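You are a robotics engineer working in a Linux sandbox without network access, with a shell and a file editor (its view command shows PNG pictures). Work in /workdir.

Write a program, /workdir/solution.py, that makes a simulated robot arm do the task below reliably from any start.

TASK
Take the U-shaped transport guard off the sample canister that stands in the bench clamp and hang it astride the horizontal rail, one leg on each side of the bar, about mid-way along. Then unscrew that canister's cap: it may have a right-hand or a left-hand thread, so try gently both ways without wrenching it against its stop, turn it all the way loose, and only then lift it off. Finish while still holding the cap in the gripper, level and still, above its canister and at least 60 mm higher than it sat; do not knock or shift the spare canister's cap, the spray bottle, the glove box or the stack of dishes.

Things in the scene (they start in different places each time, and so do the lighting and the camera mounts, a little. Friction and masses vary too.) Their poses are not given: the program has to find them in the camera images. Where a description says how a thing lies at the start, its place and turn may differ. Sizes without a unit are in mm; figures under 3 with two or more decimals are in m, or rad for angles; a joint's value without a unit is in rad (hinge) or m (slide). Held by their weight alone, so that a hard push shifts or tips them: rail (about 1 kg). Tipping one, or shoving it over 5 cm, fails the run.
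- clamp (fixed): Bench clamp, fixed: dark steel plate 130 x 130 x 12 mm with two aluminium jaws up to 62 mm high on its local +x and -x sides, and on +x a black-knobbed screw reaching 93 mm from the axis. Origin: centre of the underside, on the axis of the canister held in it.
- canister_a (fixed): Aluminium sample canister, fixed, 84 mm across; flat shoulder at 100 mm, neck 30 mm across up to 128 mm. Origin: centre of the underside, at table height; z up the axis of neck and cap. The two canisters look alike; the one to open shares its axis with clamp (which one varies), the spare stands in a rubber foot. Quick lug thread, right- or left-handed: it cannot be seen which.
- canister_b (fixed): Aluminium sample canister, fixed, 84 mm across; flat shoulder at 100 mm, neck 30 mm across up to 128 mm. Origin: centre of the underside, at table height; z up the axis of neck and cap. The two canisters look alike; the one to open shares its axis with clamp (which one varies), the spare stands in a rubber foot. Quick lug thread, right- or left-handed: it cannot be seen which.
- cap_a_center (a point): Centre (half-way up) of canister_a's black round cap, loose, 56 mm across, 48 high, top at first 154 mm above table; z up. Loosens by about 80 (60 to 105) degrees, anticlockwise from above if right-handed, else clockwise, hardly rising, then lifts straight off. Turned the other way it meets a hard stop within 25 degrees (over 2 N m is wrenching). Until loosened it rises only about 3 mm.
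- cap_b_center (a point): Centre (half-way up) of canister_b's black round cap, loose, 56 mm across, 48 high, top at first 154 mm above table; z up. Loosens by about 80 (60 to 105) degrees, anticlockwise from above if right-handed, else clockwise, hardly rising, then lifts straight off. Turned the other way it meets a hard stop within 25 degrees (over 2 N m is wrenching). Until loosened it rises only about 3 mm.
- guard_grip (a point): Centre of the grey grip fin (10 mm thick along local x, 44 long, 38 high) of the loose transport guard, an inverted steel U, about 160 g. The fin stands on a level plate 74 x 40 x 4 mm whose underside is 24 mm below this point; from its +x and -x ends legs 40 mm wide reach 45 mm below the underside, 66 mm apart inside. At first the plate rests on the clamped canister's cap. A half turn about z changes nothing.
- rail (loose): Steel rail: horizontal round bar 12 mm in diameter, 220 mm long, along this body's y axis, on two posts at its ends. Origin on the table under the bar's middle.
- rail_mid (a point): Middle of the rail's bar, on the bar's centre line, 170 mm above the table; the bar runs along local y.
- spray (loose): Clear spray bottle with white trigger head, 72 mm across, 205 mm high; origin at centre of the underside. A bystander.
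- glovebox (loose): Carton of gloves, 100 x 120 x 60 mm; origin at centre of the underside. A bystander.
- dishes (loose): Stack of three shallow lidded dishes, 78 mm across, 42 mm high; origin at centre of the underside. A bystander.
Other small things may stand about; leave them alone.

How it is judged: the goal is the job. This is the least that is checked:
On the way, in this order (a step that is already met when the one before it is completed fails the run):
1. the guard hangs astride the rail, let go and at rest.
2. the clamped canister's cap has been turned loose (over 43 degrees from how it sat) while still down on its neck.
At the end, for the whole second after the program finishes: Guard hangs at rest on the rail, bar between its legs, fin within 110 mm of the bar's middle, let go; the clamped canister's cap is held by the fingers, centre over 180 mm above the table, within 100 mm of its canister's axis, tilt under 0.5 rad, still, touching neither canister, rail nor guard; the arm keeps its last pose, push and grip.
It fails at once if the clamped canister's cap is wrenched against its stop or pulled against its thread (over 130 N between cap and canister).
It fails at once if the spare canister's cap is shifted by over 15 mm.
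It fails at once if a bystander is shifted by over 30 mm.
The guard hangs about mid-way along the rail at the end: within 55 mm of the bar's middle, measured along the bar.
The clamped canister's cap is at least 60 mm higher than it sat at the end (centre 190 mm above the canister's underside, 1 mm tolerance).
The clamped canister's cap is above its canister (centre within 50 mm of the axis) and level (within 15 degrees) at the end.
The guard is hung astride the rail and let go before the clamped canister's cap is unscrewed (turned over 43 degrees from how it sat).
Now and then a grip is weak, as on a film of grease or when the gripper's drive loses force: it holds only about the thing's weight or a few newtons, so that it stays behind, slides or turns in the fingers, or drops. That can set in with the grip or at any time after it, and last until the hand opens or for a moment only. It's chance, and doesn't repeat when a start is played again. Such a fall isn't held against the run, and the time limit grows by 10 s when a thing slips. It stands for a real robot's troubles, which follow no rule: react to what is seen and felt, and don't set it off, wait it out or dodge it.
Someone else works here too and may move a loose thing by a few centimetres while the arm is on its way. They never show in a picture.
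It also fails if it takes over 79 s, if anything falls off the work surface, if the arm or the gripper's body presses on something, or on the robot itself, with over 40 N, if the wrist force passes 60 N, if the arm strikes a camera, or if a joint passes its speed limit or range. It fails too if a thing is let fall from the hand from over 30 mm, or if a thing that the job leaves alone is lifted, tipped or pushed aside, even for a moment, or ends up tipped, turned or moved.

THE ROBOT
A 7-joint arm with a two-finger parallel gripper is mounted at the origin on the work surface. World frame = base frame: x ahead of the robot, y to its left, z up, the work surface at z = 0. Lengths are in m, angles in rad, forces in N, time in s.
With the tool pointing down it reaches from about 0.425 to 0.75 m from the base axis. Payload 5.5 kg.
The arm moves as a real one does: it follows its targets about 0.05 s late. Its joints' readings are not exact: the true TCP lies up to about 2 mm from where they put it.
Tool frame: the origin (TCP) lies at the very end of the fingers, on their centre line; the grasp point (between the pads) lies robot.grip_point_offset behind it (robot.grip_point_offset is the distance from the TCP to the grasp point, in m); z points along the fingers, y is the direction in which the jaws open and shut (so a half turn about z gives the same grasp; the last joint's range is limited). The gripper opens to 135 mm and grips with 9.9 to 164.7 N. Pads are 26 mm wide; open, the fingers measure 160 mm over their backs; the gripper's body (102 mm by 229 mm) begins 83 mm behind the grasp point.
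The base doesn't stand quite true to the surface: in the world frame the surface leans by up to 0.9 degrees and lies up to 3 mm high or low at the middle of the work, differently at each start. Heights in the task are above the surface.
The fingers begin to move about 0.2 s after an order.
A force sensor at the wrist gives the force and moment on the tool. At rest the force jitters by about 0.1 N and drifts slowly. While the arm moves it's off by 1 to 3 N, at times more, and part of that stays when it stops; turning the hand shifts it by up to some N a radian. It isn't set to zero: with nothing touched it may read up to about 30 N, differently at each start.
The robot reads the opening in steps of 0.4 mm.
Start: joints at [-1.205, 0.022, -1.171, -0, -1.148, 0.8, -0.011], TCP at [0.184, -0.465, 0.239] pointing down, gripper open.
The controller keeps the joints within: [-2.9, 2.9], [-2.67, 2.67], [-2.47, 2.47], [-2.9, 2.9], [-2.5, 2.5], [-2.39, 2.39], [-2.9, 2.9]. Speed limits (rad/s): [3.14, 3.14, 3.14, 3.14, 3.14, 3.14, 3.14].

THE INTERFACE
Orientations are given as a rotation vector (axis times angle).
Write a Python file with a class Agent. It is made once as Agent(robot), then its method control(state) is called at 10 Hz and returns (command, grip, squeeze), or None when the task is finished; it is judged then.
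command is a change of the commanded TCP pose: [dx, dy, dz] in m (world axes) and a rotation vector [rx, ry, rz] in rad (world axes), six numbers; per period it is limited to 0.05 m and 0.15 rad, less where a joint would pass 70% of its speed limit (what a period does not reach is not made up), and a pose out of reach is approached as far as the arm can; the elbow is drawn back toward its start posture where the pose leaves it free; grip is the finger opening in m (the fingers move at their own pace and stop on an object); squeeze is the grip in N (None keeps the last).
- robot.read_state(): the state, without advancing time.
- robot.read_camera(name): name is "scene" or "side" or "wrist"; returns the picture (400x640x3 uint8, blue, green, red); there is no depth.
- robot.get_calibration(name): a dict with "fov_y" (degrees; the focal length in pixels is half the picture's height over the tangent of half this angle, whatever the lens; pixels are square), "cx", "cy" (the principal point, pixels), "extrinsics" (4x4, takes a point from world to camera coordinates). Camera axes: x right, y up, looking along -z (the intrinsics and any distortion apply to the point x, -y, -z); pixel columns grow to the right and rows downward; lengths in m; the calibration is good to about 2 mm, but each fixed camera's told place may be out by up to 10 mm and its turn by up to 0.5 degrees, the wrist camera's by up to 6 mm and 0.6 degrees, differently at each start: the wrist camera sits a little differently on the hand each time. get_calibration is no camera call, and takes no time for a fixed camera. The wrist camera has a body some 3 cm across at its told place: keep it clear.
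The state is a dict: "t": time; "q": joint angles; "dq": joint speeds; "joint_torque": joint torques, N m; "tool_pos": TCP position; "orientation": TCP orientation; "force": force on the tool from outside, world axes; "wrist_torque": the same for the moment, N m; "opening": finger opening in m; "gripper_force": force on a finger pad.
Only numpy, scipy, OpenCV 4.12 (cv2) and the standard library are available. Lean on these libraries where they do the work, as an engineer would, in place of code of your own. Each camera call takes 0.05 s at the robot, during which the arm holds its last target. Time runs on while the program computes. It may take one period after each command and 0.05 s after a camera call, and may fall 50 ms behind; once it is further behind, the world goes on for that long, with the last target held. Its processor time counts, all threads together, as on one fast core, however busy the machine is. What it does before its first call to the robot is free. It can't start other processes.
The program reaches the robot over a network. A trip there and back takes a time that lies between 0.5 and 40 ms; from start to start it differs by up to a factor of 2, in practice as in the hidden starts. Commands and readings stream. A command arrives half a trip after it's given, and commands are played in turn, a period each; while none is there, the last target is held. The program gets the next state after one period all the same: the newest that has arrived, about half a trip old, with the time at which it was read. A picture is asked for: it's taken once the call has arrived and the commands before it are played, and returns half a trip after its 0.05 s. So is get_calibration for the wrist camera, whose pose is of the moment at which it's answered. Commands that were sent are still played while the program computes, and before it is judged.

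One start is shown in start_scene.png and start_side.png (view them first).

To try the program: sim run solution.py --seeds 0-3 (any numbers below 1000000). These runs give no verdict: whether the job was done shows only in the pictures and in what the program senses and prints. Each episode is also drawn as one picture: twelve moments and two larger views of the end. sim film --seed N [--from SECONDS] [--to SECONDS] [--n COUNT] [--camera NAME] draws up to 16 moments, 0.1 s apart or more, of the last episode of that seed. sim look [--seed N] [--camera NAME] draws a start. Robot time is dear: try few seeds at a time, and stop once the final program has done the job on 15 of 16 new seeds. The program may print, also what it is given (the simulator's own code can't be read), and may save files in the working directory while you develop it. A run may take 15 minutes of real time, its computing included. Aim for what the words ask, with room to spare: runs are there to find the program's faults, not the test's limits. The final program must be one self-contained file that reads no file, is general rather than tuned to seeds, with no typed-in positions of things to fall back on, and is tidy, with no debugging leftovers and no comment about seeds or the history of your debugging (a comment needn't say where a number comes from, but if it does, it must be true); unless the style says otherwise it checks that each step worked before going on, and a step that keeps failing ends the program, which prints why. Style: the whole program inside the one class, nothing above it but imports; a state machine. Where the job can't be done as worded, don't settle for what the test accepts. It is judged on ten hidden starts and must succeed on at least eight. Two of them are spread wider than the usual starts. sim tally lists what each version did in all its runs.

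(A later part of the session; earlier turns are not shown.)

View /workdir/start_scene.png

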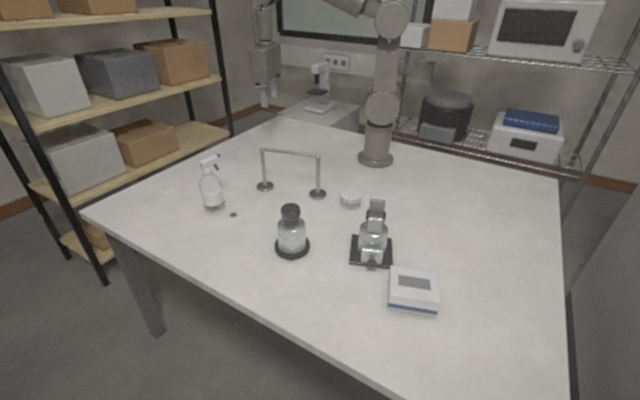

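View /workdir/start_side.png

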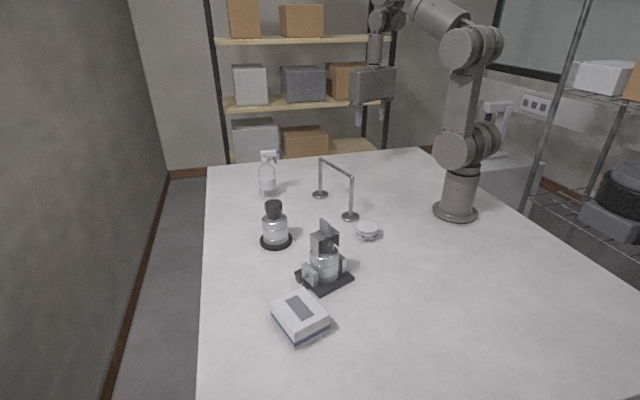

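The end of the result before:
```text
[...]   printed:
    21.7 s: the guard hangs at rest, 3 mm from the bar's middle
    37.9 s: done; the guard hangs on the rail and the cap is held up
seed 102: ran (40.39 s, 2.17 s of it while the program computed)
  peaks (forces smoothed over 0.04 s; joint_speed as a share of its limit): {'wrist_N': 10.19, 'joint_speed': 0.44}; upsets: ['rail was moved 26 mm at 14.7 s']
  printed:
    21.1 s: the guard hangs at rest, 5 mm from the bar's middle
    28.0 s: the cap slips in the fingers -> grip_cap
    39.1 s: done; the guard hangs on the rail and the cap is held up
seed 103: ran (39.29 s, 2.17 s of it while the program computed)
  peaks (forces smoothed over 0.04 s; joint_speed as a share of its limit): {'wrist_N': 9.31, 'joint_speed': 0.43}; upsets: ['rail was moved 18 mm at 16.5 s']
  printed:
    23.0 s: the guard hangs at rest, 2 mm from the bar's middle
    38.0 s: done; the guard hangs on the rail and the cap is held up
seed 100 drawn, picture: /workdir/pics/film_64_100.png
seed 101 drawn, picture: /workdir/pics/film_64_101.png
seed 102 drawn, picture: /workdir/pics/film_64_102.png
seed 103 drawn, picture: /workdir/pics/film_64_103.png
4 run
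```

```bash
cd /workdir && cat > ends.py <<'EOF'
import sys,glob,cv2,numpy as np,os
ims=[]
for s in sys.argv[1:]:
    f=max(glob.glob(f'pics/film_*_{s}.png'),key=os.path.getmtime); im=cv2.imread(f)[675:]; cv2.putText(im,s,(520,40),0,1,(0,0,255),2); ims.append(im)
cv2.imwrite('m.png',np.vstack(ims))
EOF
python3 ends.py 100 101 102 103
```

View /workdir/m.png

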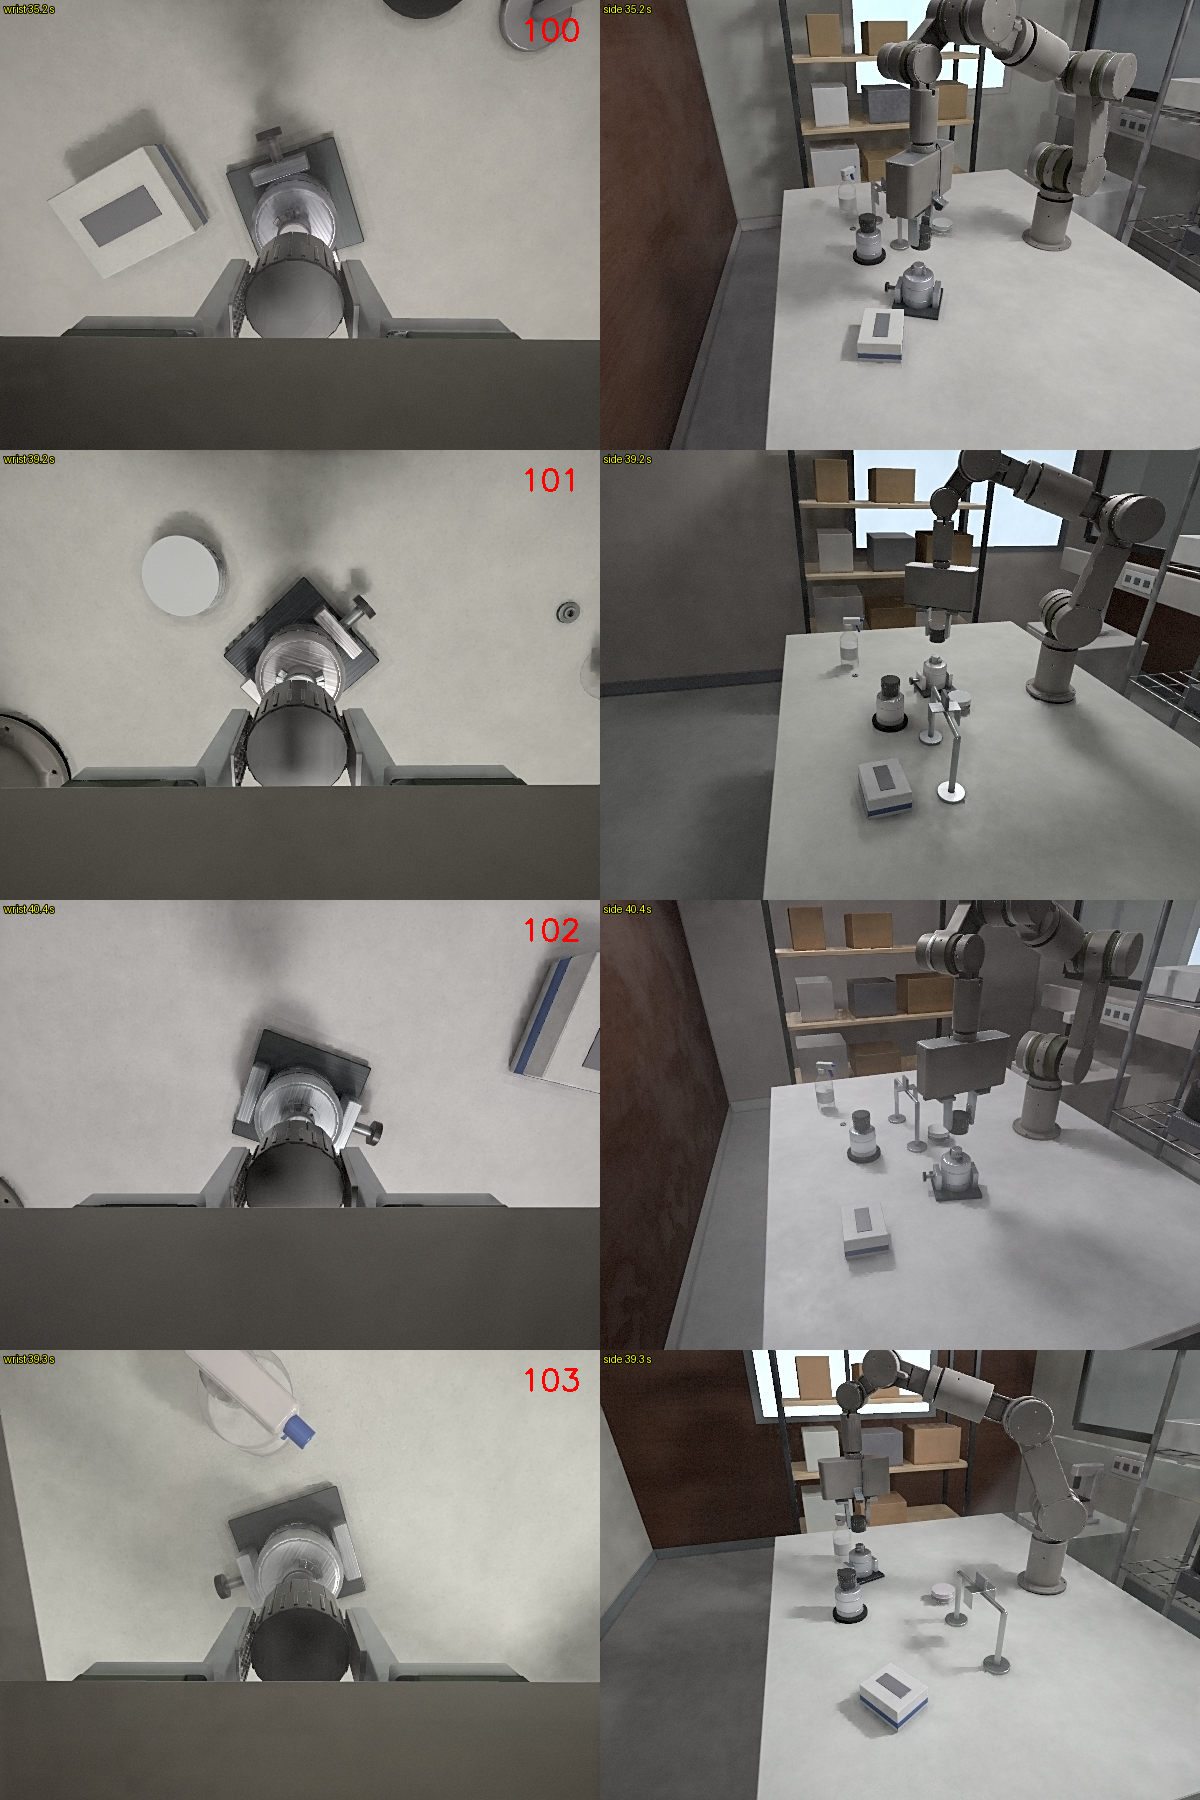

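```bash
cd /workdir && sim run solution.py --seeds 104-109 | grep -v drawn; python3 ends.py 104 105 106 107 108 109; python3 -c "
import cv2,numpy as np
a=cv2.imread('m.png');h=len(a)//2;cv2.imwrite('m.png',cv2.resize(np.hstack([a[:h],a[h:]]),None,fx=.83,fy=.83,interpolation=cv2.INTER_AREA))"
```

View /workdir/m.png

```text
seed 104: ran (38.25 s, 2.12 s of it while the program computed)
  peaks (forces smoothed over 0.04 s; joint_speed as a share of its limit): {'wrist_N': 10.96, 'joint_speed': 0.49}
  printed:
    21.5 s: the guard hangs at rest, 0 mm from the bar's middle
    36.9 s: done; the guard hangs on the rail and the cap is held up
seed 105: ran (41.97 s, 2.3 s of it while the program computed)
  peaks (forces smoothed over 0.04 s; joint_speed as a share of its limit): {'wrist_N': 12.25, 'joint_speed': 0.42}; upsets: ['rail was moved 29 mm at 16.4 s']
  printed:
    24.5 s: the guard hangs at rest, 3 mm from the bar's middle
    40.6 s: done; the guard hangs on the rail and the cap is held up
seed 106: ran (37.63 s, 2.12 s of it while the program computed)
  peaks (forces smoothed over 0.04 s; joint_speed as a share of its limit): {'wrist_N': 19.65, 'joint_speed': 0.43}
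  printed:
    19.9 s: the guard hangs at rest, 1 mm from the bar's middle
    36.3 s: done; the guard hangs on the rail and the cap is held up
seed 107: ran (36.25 s, 2.1 s of it while the program computed)
  peaks (forces smoothed over 0.04 s; joint_speed as a share of its limit): {'wrist_N': 13.95, 'joint_speed': 0.43}
  printed:
    20.2 s: the guard hangs at rest, 3 mm from the bar's middle
    34.9 s: done; the guard hangs on the rail and the cap is held up
seed 108: ran (37.68 s, 2.08 s of it while the program computed)
  peaks (forces smoothed over 0.04 s; joint_speed as a share of its limit): {'wrist_N': 10.08, 'joint_speed': 0.41}; upsets: ['rail was moved 27 mm at 15.2 s']
  printed:
    21.8 s: the guard hangs at rest, 5 mm from the bar's middle
    27.1 s: the cap slips in the fingers -> grip_cap
    36.4 s: done; the guard hangs on the rail and the cap is held up
seed 109: ran (36.81 s, 2.04 s of it while the program computed)
  peaks (forces smoothed over 0.04 s; joint_speed as a share of its limit): {'wrist_N': 11.18, 'joint_speed': 0.42}
  printed:
    21.6 s: the guard hangs at rest, 1 mm from the bar's middle
    35.5 s: done; the guard hangs on the rail and the cap is held up
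6 run
```

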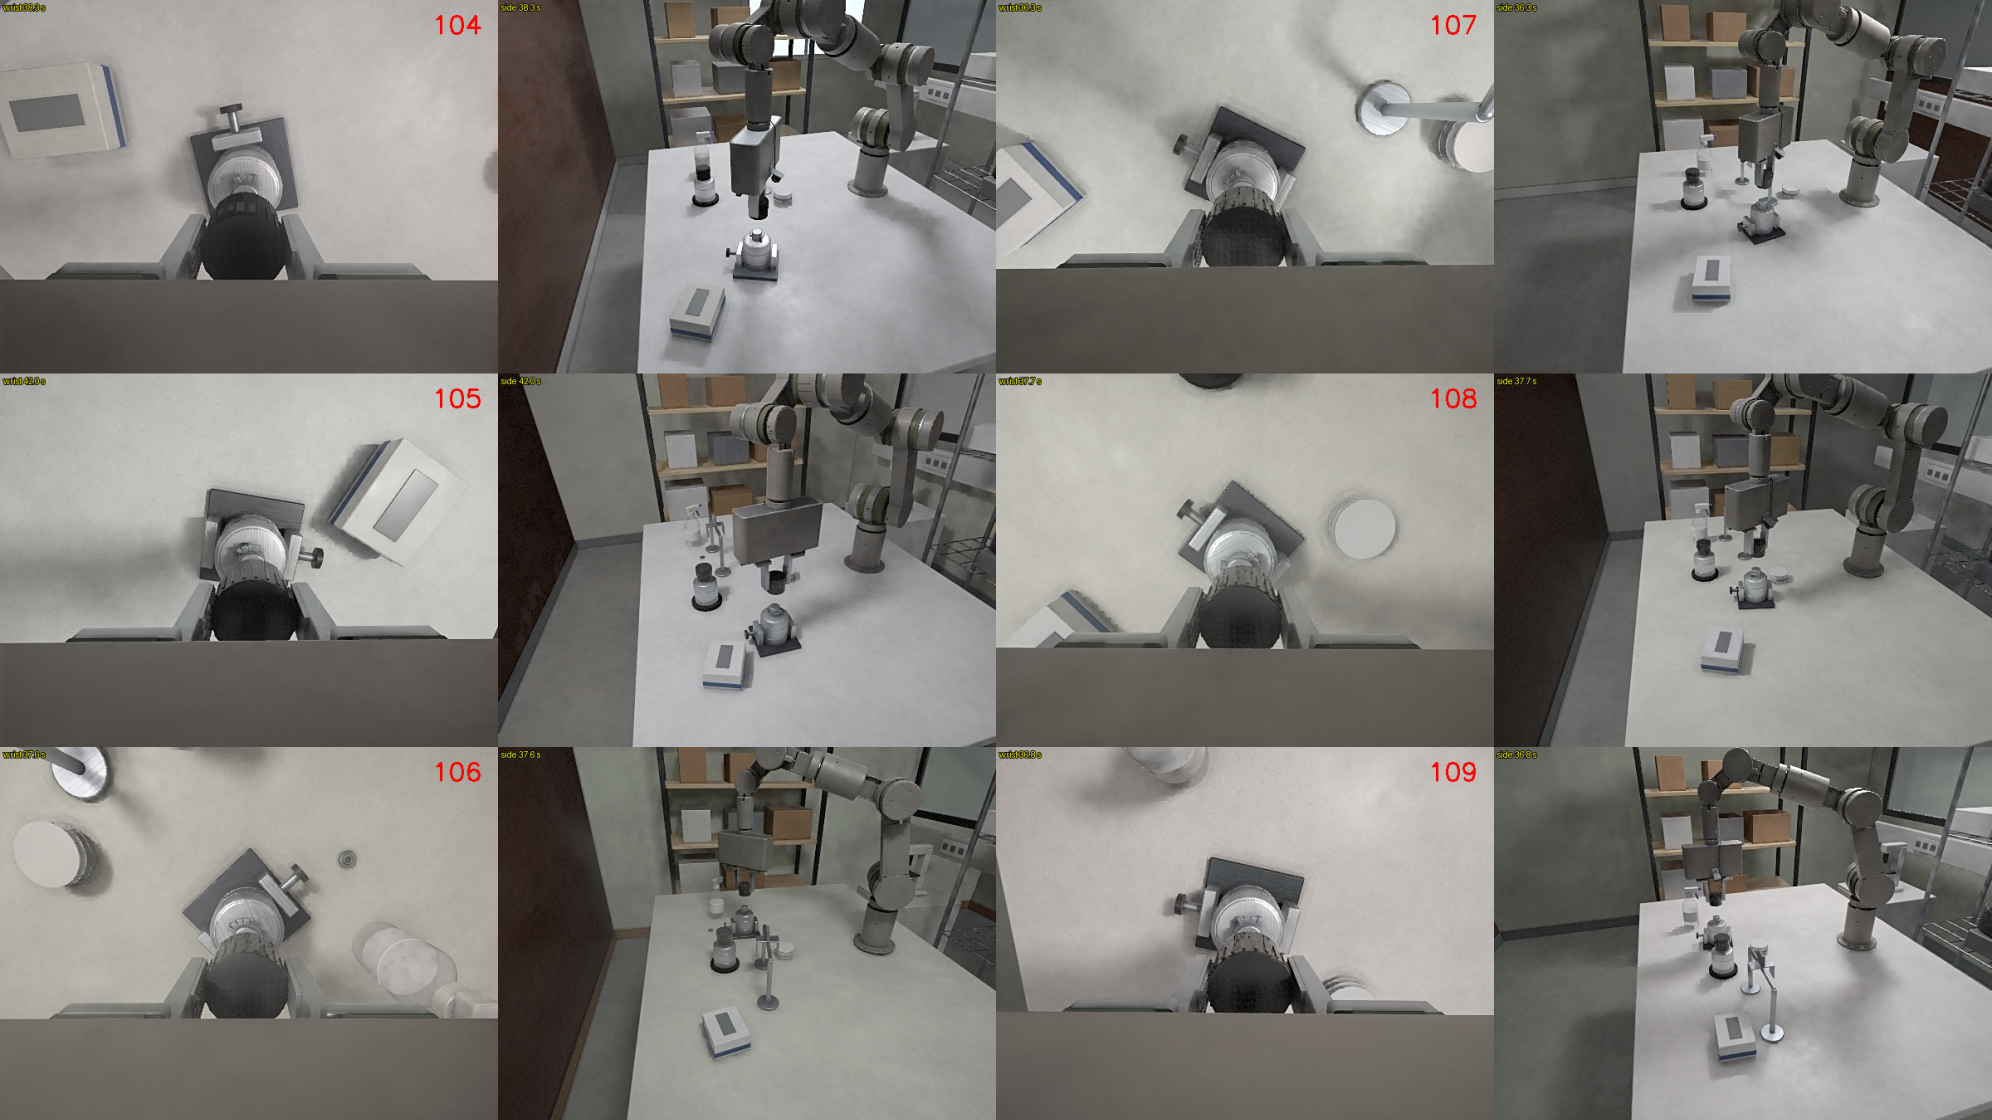

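```bash
cd /workdir && python3 - <<'EOF'
import pickle,glob,numpy as np
o=[]
for f in glob.glob('data/r*.pkl'):
    k=pickle.load(open(f,'rb')).get('keep',{})
    if 'rail_at' in k and 'clamp_at' in k: o.append(round(float(np.linalg.norm((k['rail_at']-k['clamp_at'])[:2])),3))
print(sorted(o))
EOF
sim run solution.py --seeds 110-115 | grep -v drawn; python3 ends.py 110 111 112 113 114 115; python3 -c "
import cv2,numpy as np
a=cv2.imread('m.png');h=len(a)//2;cv2.imwrite('m.png',cv2.resize(np.hstack([a[:h],a[h:]]),None,fx=.83,fy=.83,interpolation=cv2.INTER_AREA))
import glob
ims=[]
for s in range(100,116):
    im=cv2.imread(glob.glob(f'pics/film_*_{s}.png')[0])[450+20:450+200,900+30:1200-30]; im=cv2.resize(im,None,fx=2,fy=2,interpolation=cv2.INTER_CUBIC); cv2.putText(im,str(s),(5,30),0,1,(0,0,255),2); ims.append(im)
cv2.imwrite('m2.png',np.vstack([np.hstack(ims[i:i+4]) for i in range(0,16,4)]))"; sim tally | tail -3
```

View /workdir/m.png

View /workdir/m2.png

```text
[0.267, 0.274, 0.282, 0.342, 0.347, 0.364, 0.364, 0.375, 0.397, 0.412, 0.431, 0.439, 0.448, 0.463, 0.468, 0.485, 0.486, 0.534, 0.56, 0.561, 0.579, 0.58, 0.598, 0.6, 0.623]
seed 110: ran (37.96 s, 2.09 s of it while the program computed)
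  peaks (forces smoothed over 0.04 s; joint_speed as a share of its limit): {'wrist_N': 10.89, 'joint_speed': 0.42}
  printed:
    20.3 s: the guard hangs at rest, 4 mm from the bar's middle
    26.0 s: the cap slips in the fingers -> grip_cap
    28.3 s: the cap slips in the fingers -> grip_cap
    36.6 s: done; the guard hangs on the rail and the cap is held up
seed 111: ran (37.75 s, 2.11 s of it while the program computed)
  peaks (forces smoothed over 0.04 s; joint_speed as a share of its limit): {'wrist_N': 10.0, 'joint_speed': 0.42}
  printed:
    19.9 s: the guard hangs at rest, 2 mm from the bar's middle
    36.4 s: done; the guard hangs on the rail and the cap is held up
seed 112: ran (35.2 s, 1.99 s of it while the program computed)
  peaks (forces smoothed over 0.04 s; joint_speed as a share of its limit): {'wrist_N': 15.58, 'joint_speed': 0.45}
  printed:
    20.4 s: the guard hangs at rest, 7 mm from the bar's middle
    33.9 s: done; the guard hangs on the rail and the cap is held up
seed 113: ran (36.83 s, 2.02 s of it while the program computed)
  peaks (forces smoothed over 0.04 s; joint_speed as a share of its limit): {'wrist_N': 13.72, 'joint_speed': 0.43}
  printed:
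    19.9 s: the guard hangs at rest, 2 mm from the bar's middle
    35.5 s: done; the guard hangs on the rail and the cap is held up
seed 114: ran (40.01 s, 2.08 s of it while the program computed)
  peaks (forces smoothed over 0.04 s; joint_speed as a share of its limit): {'wrist_N': 10.54, 'joint_speed': 0.41}
  printed:
    22.1 s: the guard hangs at rest, 3 mm from the bar's middle
    38.7 s: done; the guard hangs on the rail and the cap is held up
seed 115: ran (41.59 s, 2.02 s of it while the program computed)
  peaks (forces smoothed over 0.04 s; joint_speed as a share of its limit): {'wrist_N': 15.06, 'joint_speed': 0.35}
  printed:
    23.6 s: the guard hangs at rest, 8 mm from the bar's middle
    40.3 s: done; the guard hangs on the rail and the cap is held up
6 run
version 18, dA.py: 1 runs, on seeds 21; peak wrist force 5 N, highest fall 36 mm, largest shift of a thing to be left alone 0 mm
version 19, dA.py: 1 runs, on seeds 21; peak wrist force 6 N, highest fall 44 mm, largest shift of a thing to be left alone 0 mm
version 20, solution.py as it stands: 16 runs, on seeds 100-115; peak wrist force 20 N, highest fall 0 mm, largest shift of a thing to be left alone 0 mm
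```

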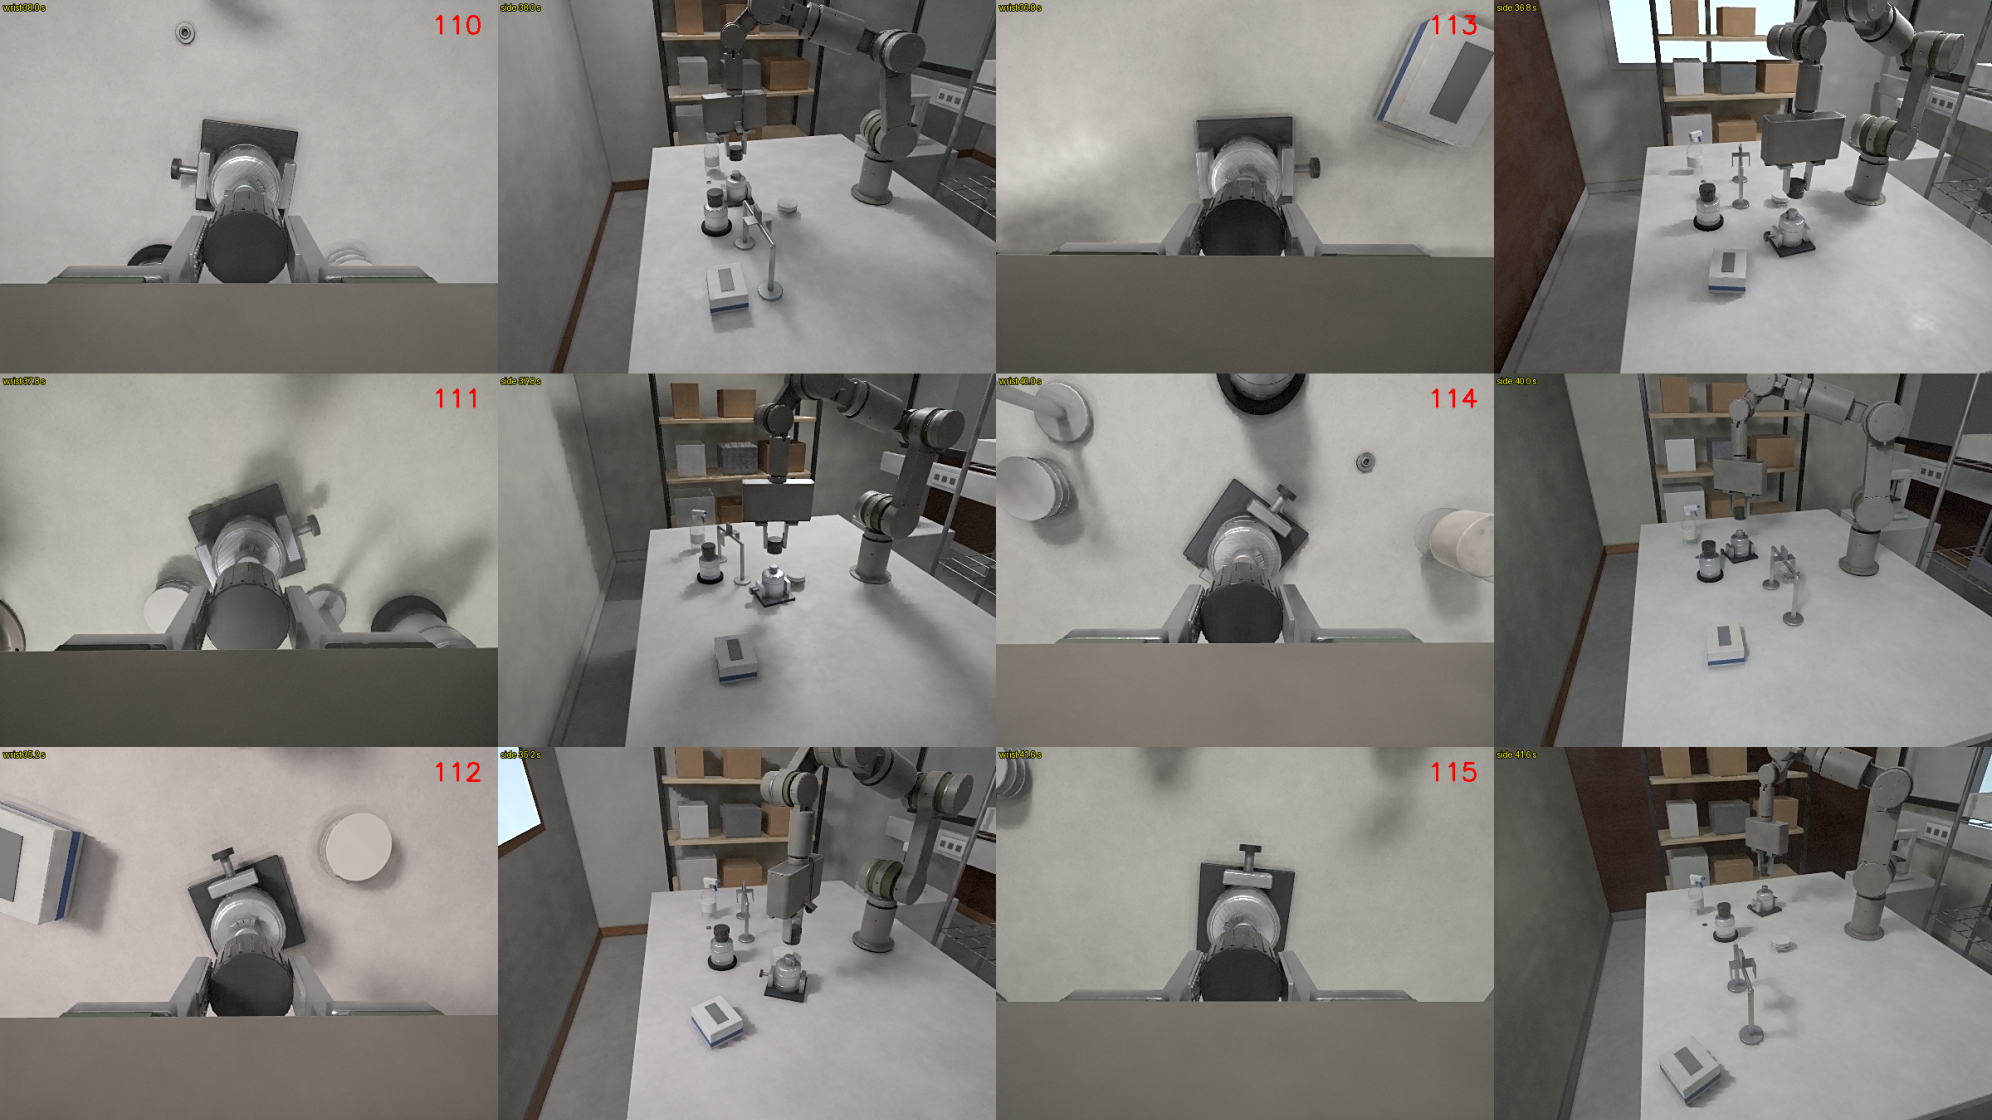

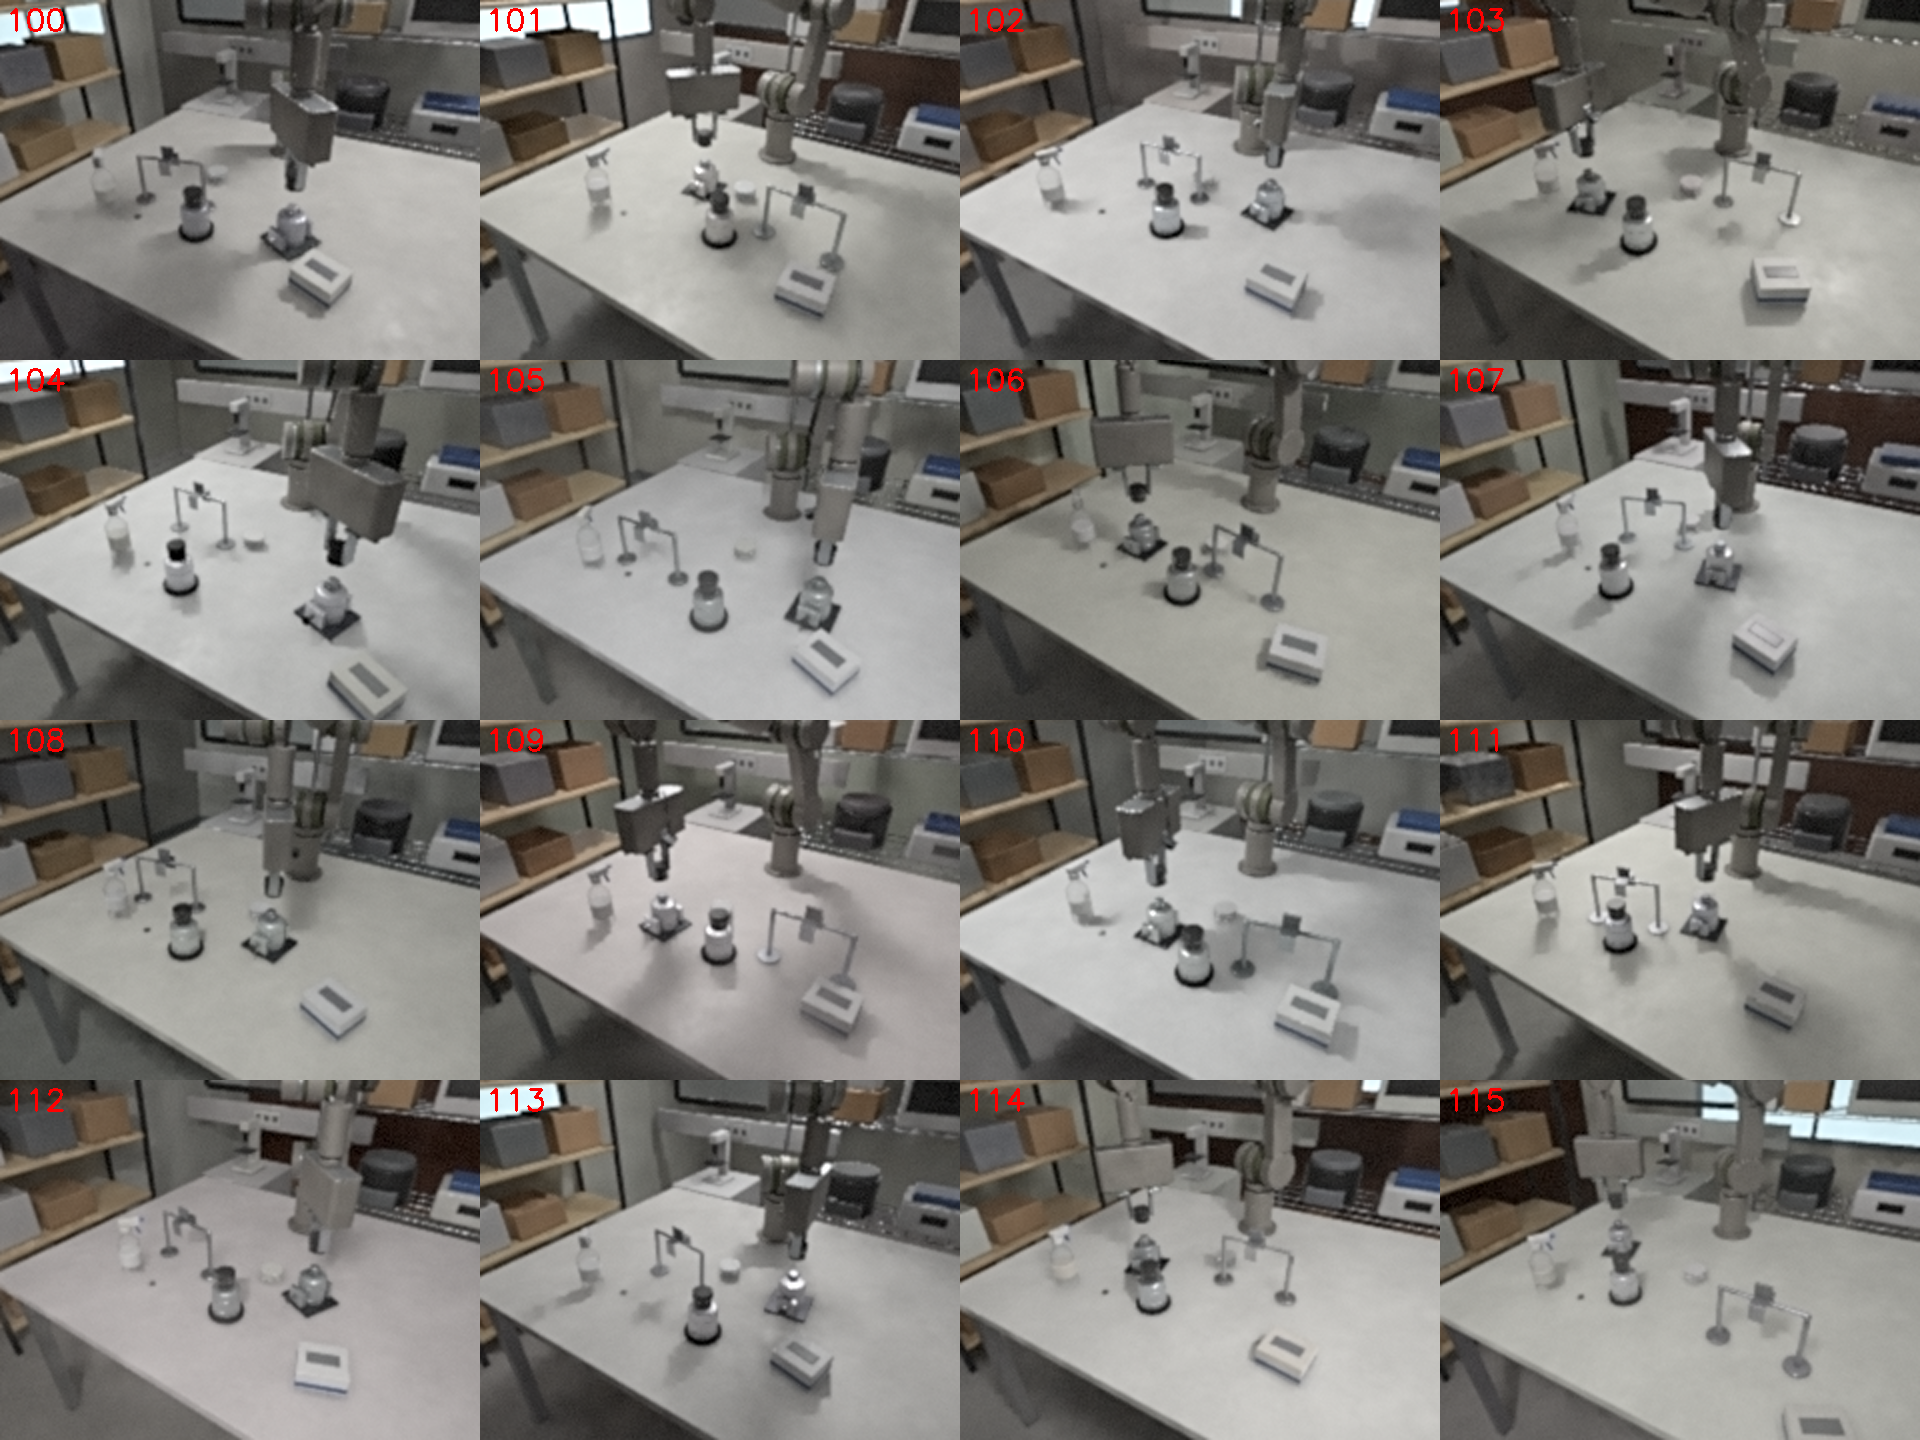

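```bash
cd /workdir && python3 -m pyflakes solution.py; grep -nE "^[^ ]" solution.py; grep -niE "seed|debug|open\(|pickle|todo" solution.py; grep -n "#" solution.py | grep -v -- "-----"; wc -l solution.py; sim tally
```

```text
1:from collections import Counter
2:from types import SimpleNamespace
4:import cv2
5:import numpy as np
6:from scipy.optimize import least_squares
7:from scipy.spatial.transform import Rotation
10:class Agent:
20:    TRIES = 6                         # entries into one state before the program gives up
21:    TRAVEL = 0.28                     # TCP height at which a carried guard clears everything
22:    FIN_ON_CAP = 0.178                # heights above the table
26:    SQUEEZE = 20.0                    # light, so that the pads slip before anything is wrenched or pressed
27:    HOLDING_SQUEEZE = 40.0            # once the cap is off its neck
29:    SEEN = 0.27                       # edge score above which a thing counts as found
30:    SPREAD = (0.01, 0.01, 0.005, 0.1)  # expected error of a roughly known "at"
31:    CELL = 0.003                      # grid of the plan views
33:    # Outline of the open fingers in the tool frame, mm, measured in wrist camera pictures.
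55:        self.way = 1                  # sense in which the cap is being turned, +1 anticlockwise
56:        self.swept = 0.0              # hand turn in that sense so far
57:        self.loose = False            # whether the cap has been seen to come up with the hand
318:            # The sensor's zero creeps as the hand turns; a stop rises far faster than this follows.
511:        parts = (((0, 0, -0.047), (0.013, grasp.opening / 2 + 0.016, 0.047)),      # fingers
512:                 ((0, 0, -0.165), (0.051, 0.115, 0.071)),                          # body
513:                 ((0, 0, -0.33), (0.055, 0.055, 0.1)),                             # wrist
514:                 (self.mount[:3, 3], (0.025, 0.025, 0.025)))                       # camera
659:        # The bar's own edges can pass for the guard's long ones, so only those across the bar are proof.
915:                    # Where boxes meet flush there is a seam but no edge: two or four quadrants are filled.
1046 solution.py
versions 1-8: 38 runs
version 9, dev2.py: 4 runs, on seeds 10-13; peak wrist force 23 N, highest fall 195 mm, largest shift of a thing to be left alone 23 mm
version 10, dev3.py: 4 runs, on seeds 17-20; peak wrist force 63 N, highest fall 88 mm, largest shift of a thing to be left alone 0 mm
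version 11, dA.py: 2 runs, on seeds 21-22; peak wrist force 12 N, highest fall 54 mm, largest shift of a thing to be left alone 0 mm
version 12, dB.py: 2 runs, on seeds 23-24; peak wrist force 22 N, highest fall 0 mm, largest shift of a thing to be left alone 0 mm
version 13, dC.py: 1 runs, on seeds 17; peak wrist force 12 N, highest fall 136 mm, largest shift of a thing to be left alone 0 mm
version 14, dA.py: 1 runs, on seeds 21; peak wrist force 4 N, highest fall 44 mm, largest shift of a thing to be left alone 0 mm
version 15, dD.py: 2 runs, on seeds 22-23; peak wrist force 26 N, highest fall 2 mm, largest shift of a thing to be left alone 0 mm
version 16, dA.py: 3 runs, on seeds 21,23,25; peak wrist force 19 N, highest fall 36 mm, largest shift of a thing to be left alone 0 mm
version 17, dA.py: 1 runs, on seeds 21; peak wrist force 6 N, highest fall 30 mm, largest shift of a thing to be left alone 0 mm
version 18, dA.py: 1 runs, on seeds 21; peak wrist force 5 N, highest fall 36 mm, largest shift of a thing to be left alone 0 mm
version 19, dA.py: 1 runs, on seeds 21; peak wrist force 6 N, highest fall 44 mm, largest shift of a thing to be left alone 0 mm
version 20, solution.py as it stands: 16 runs, on seeds 100-115; peak wrist force 20 N, highest fall 0 mm, largest shift of a thing to be left alone 0 mm
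```

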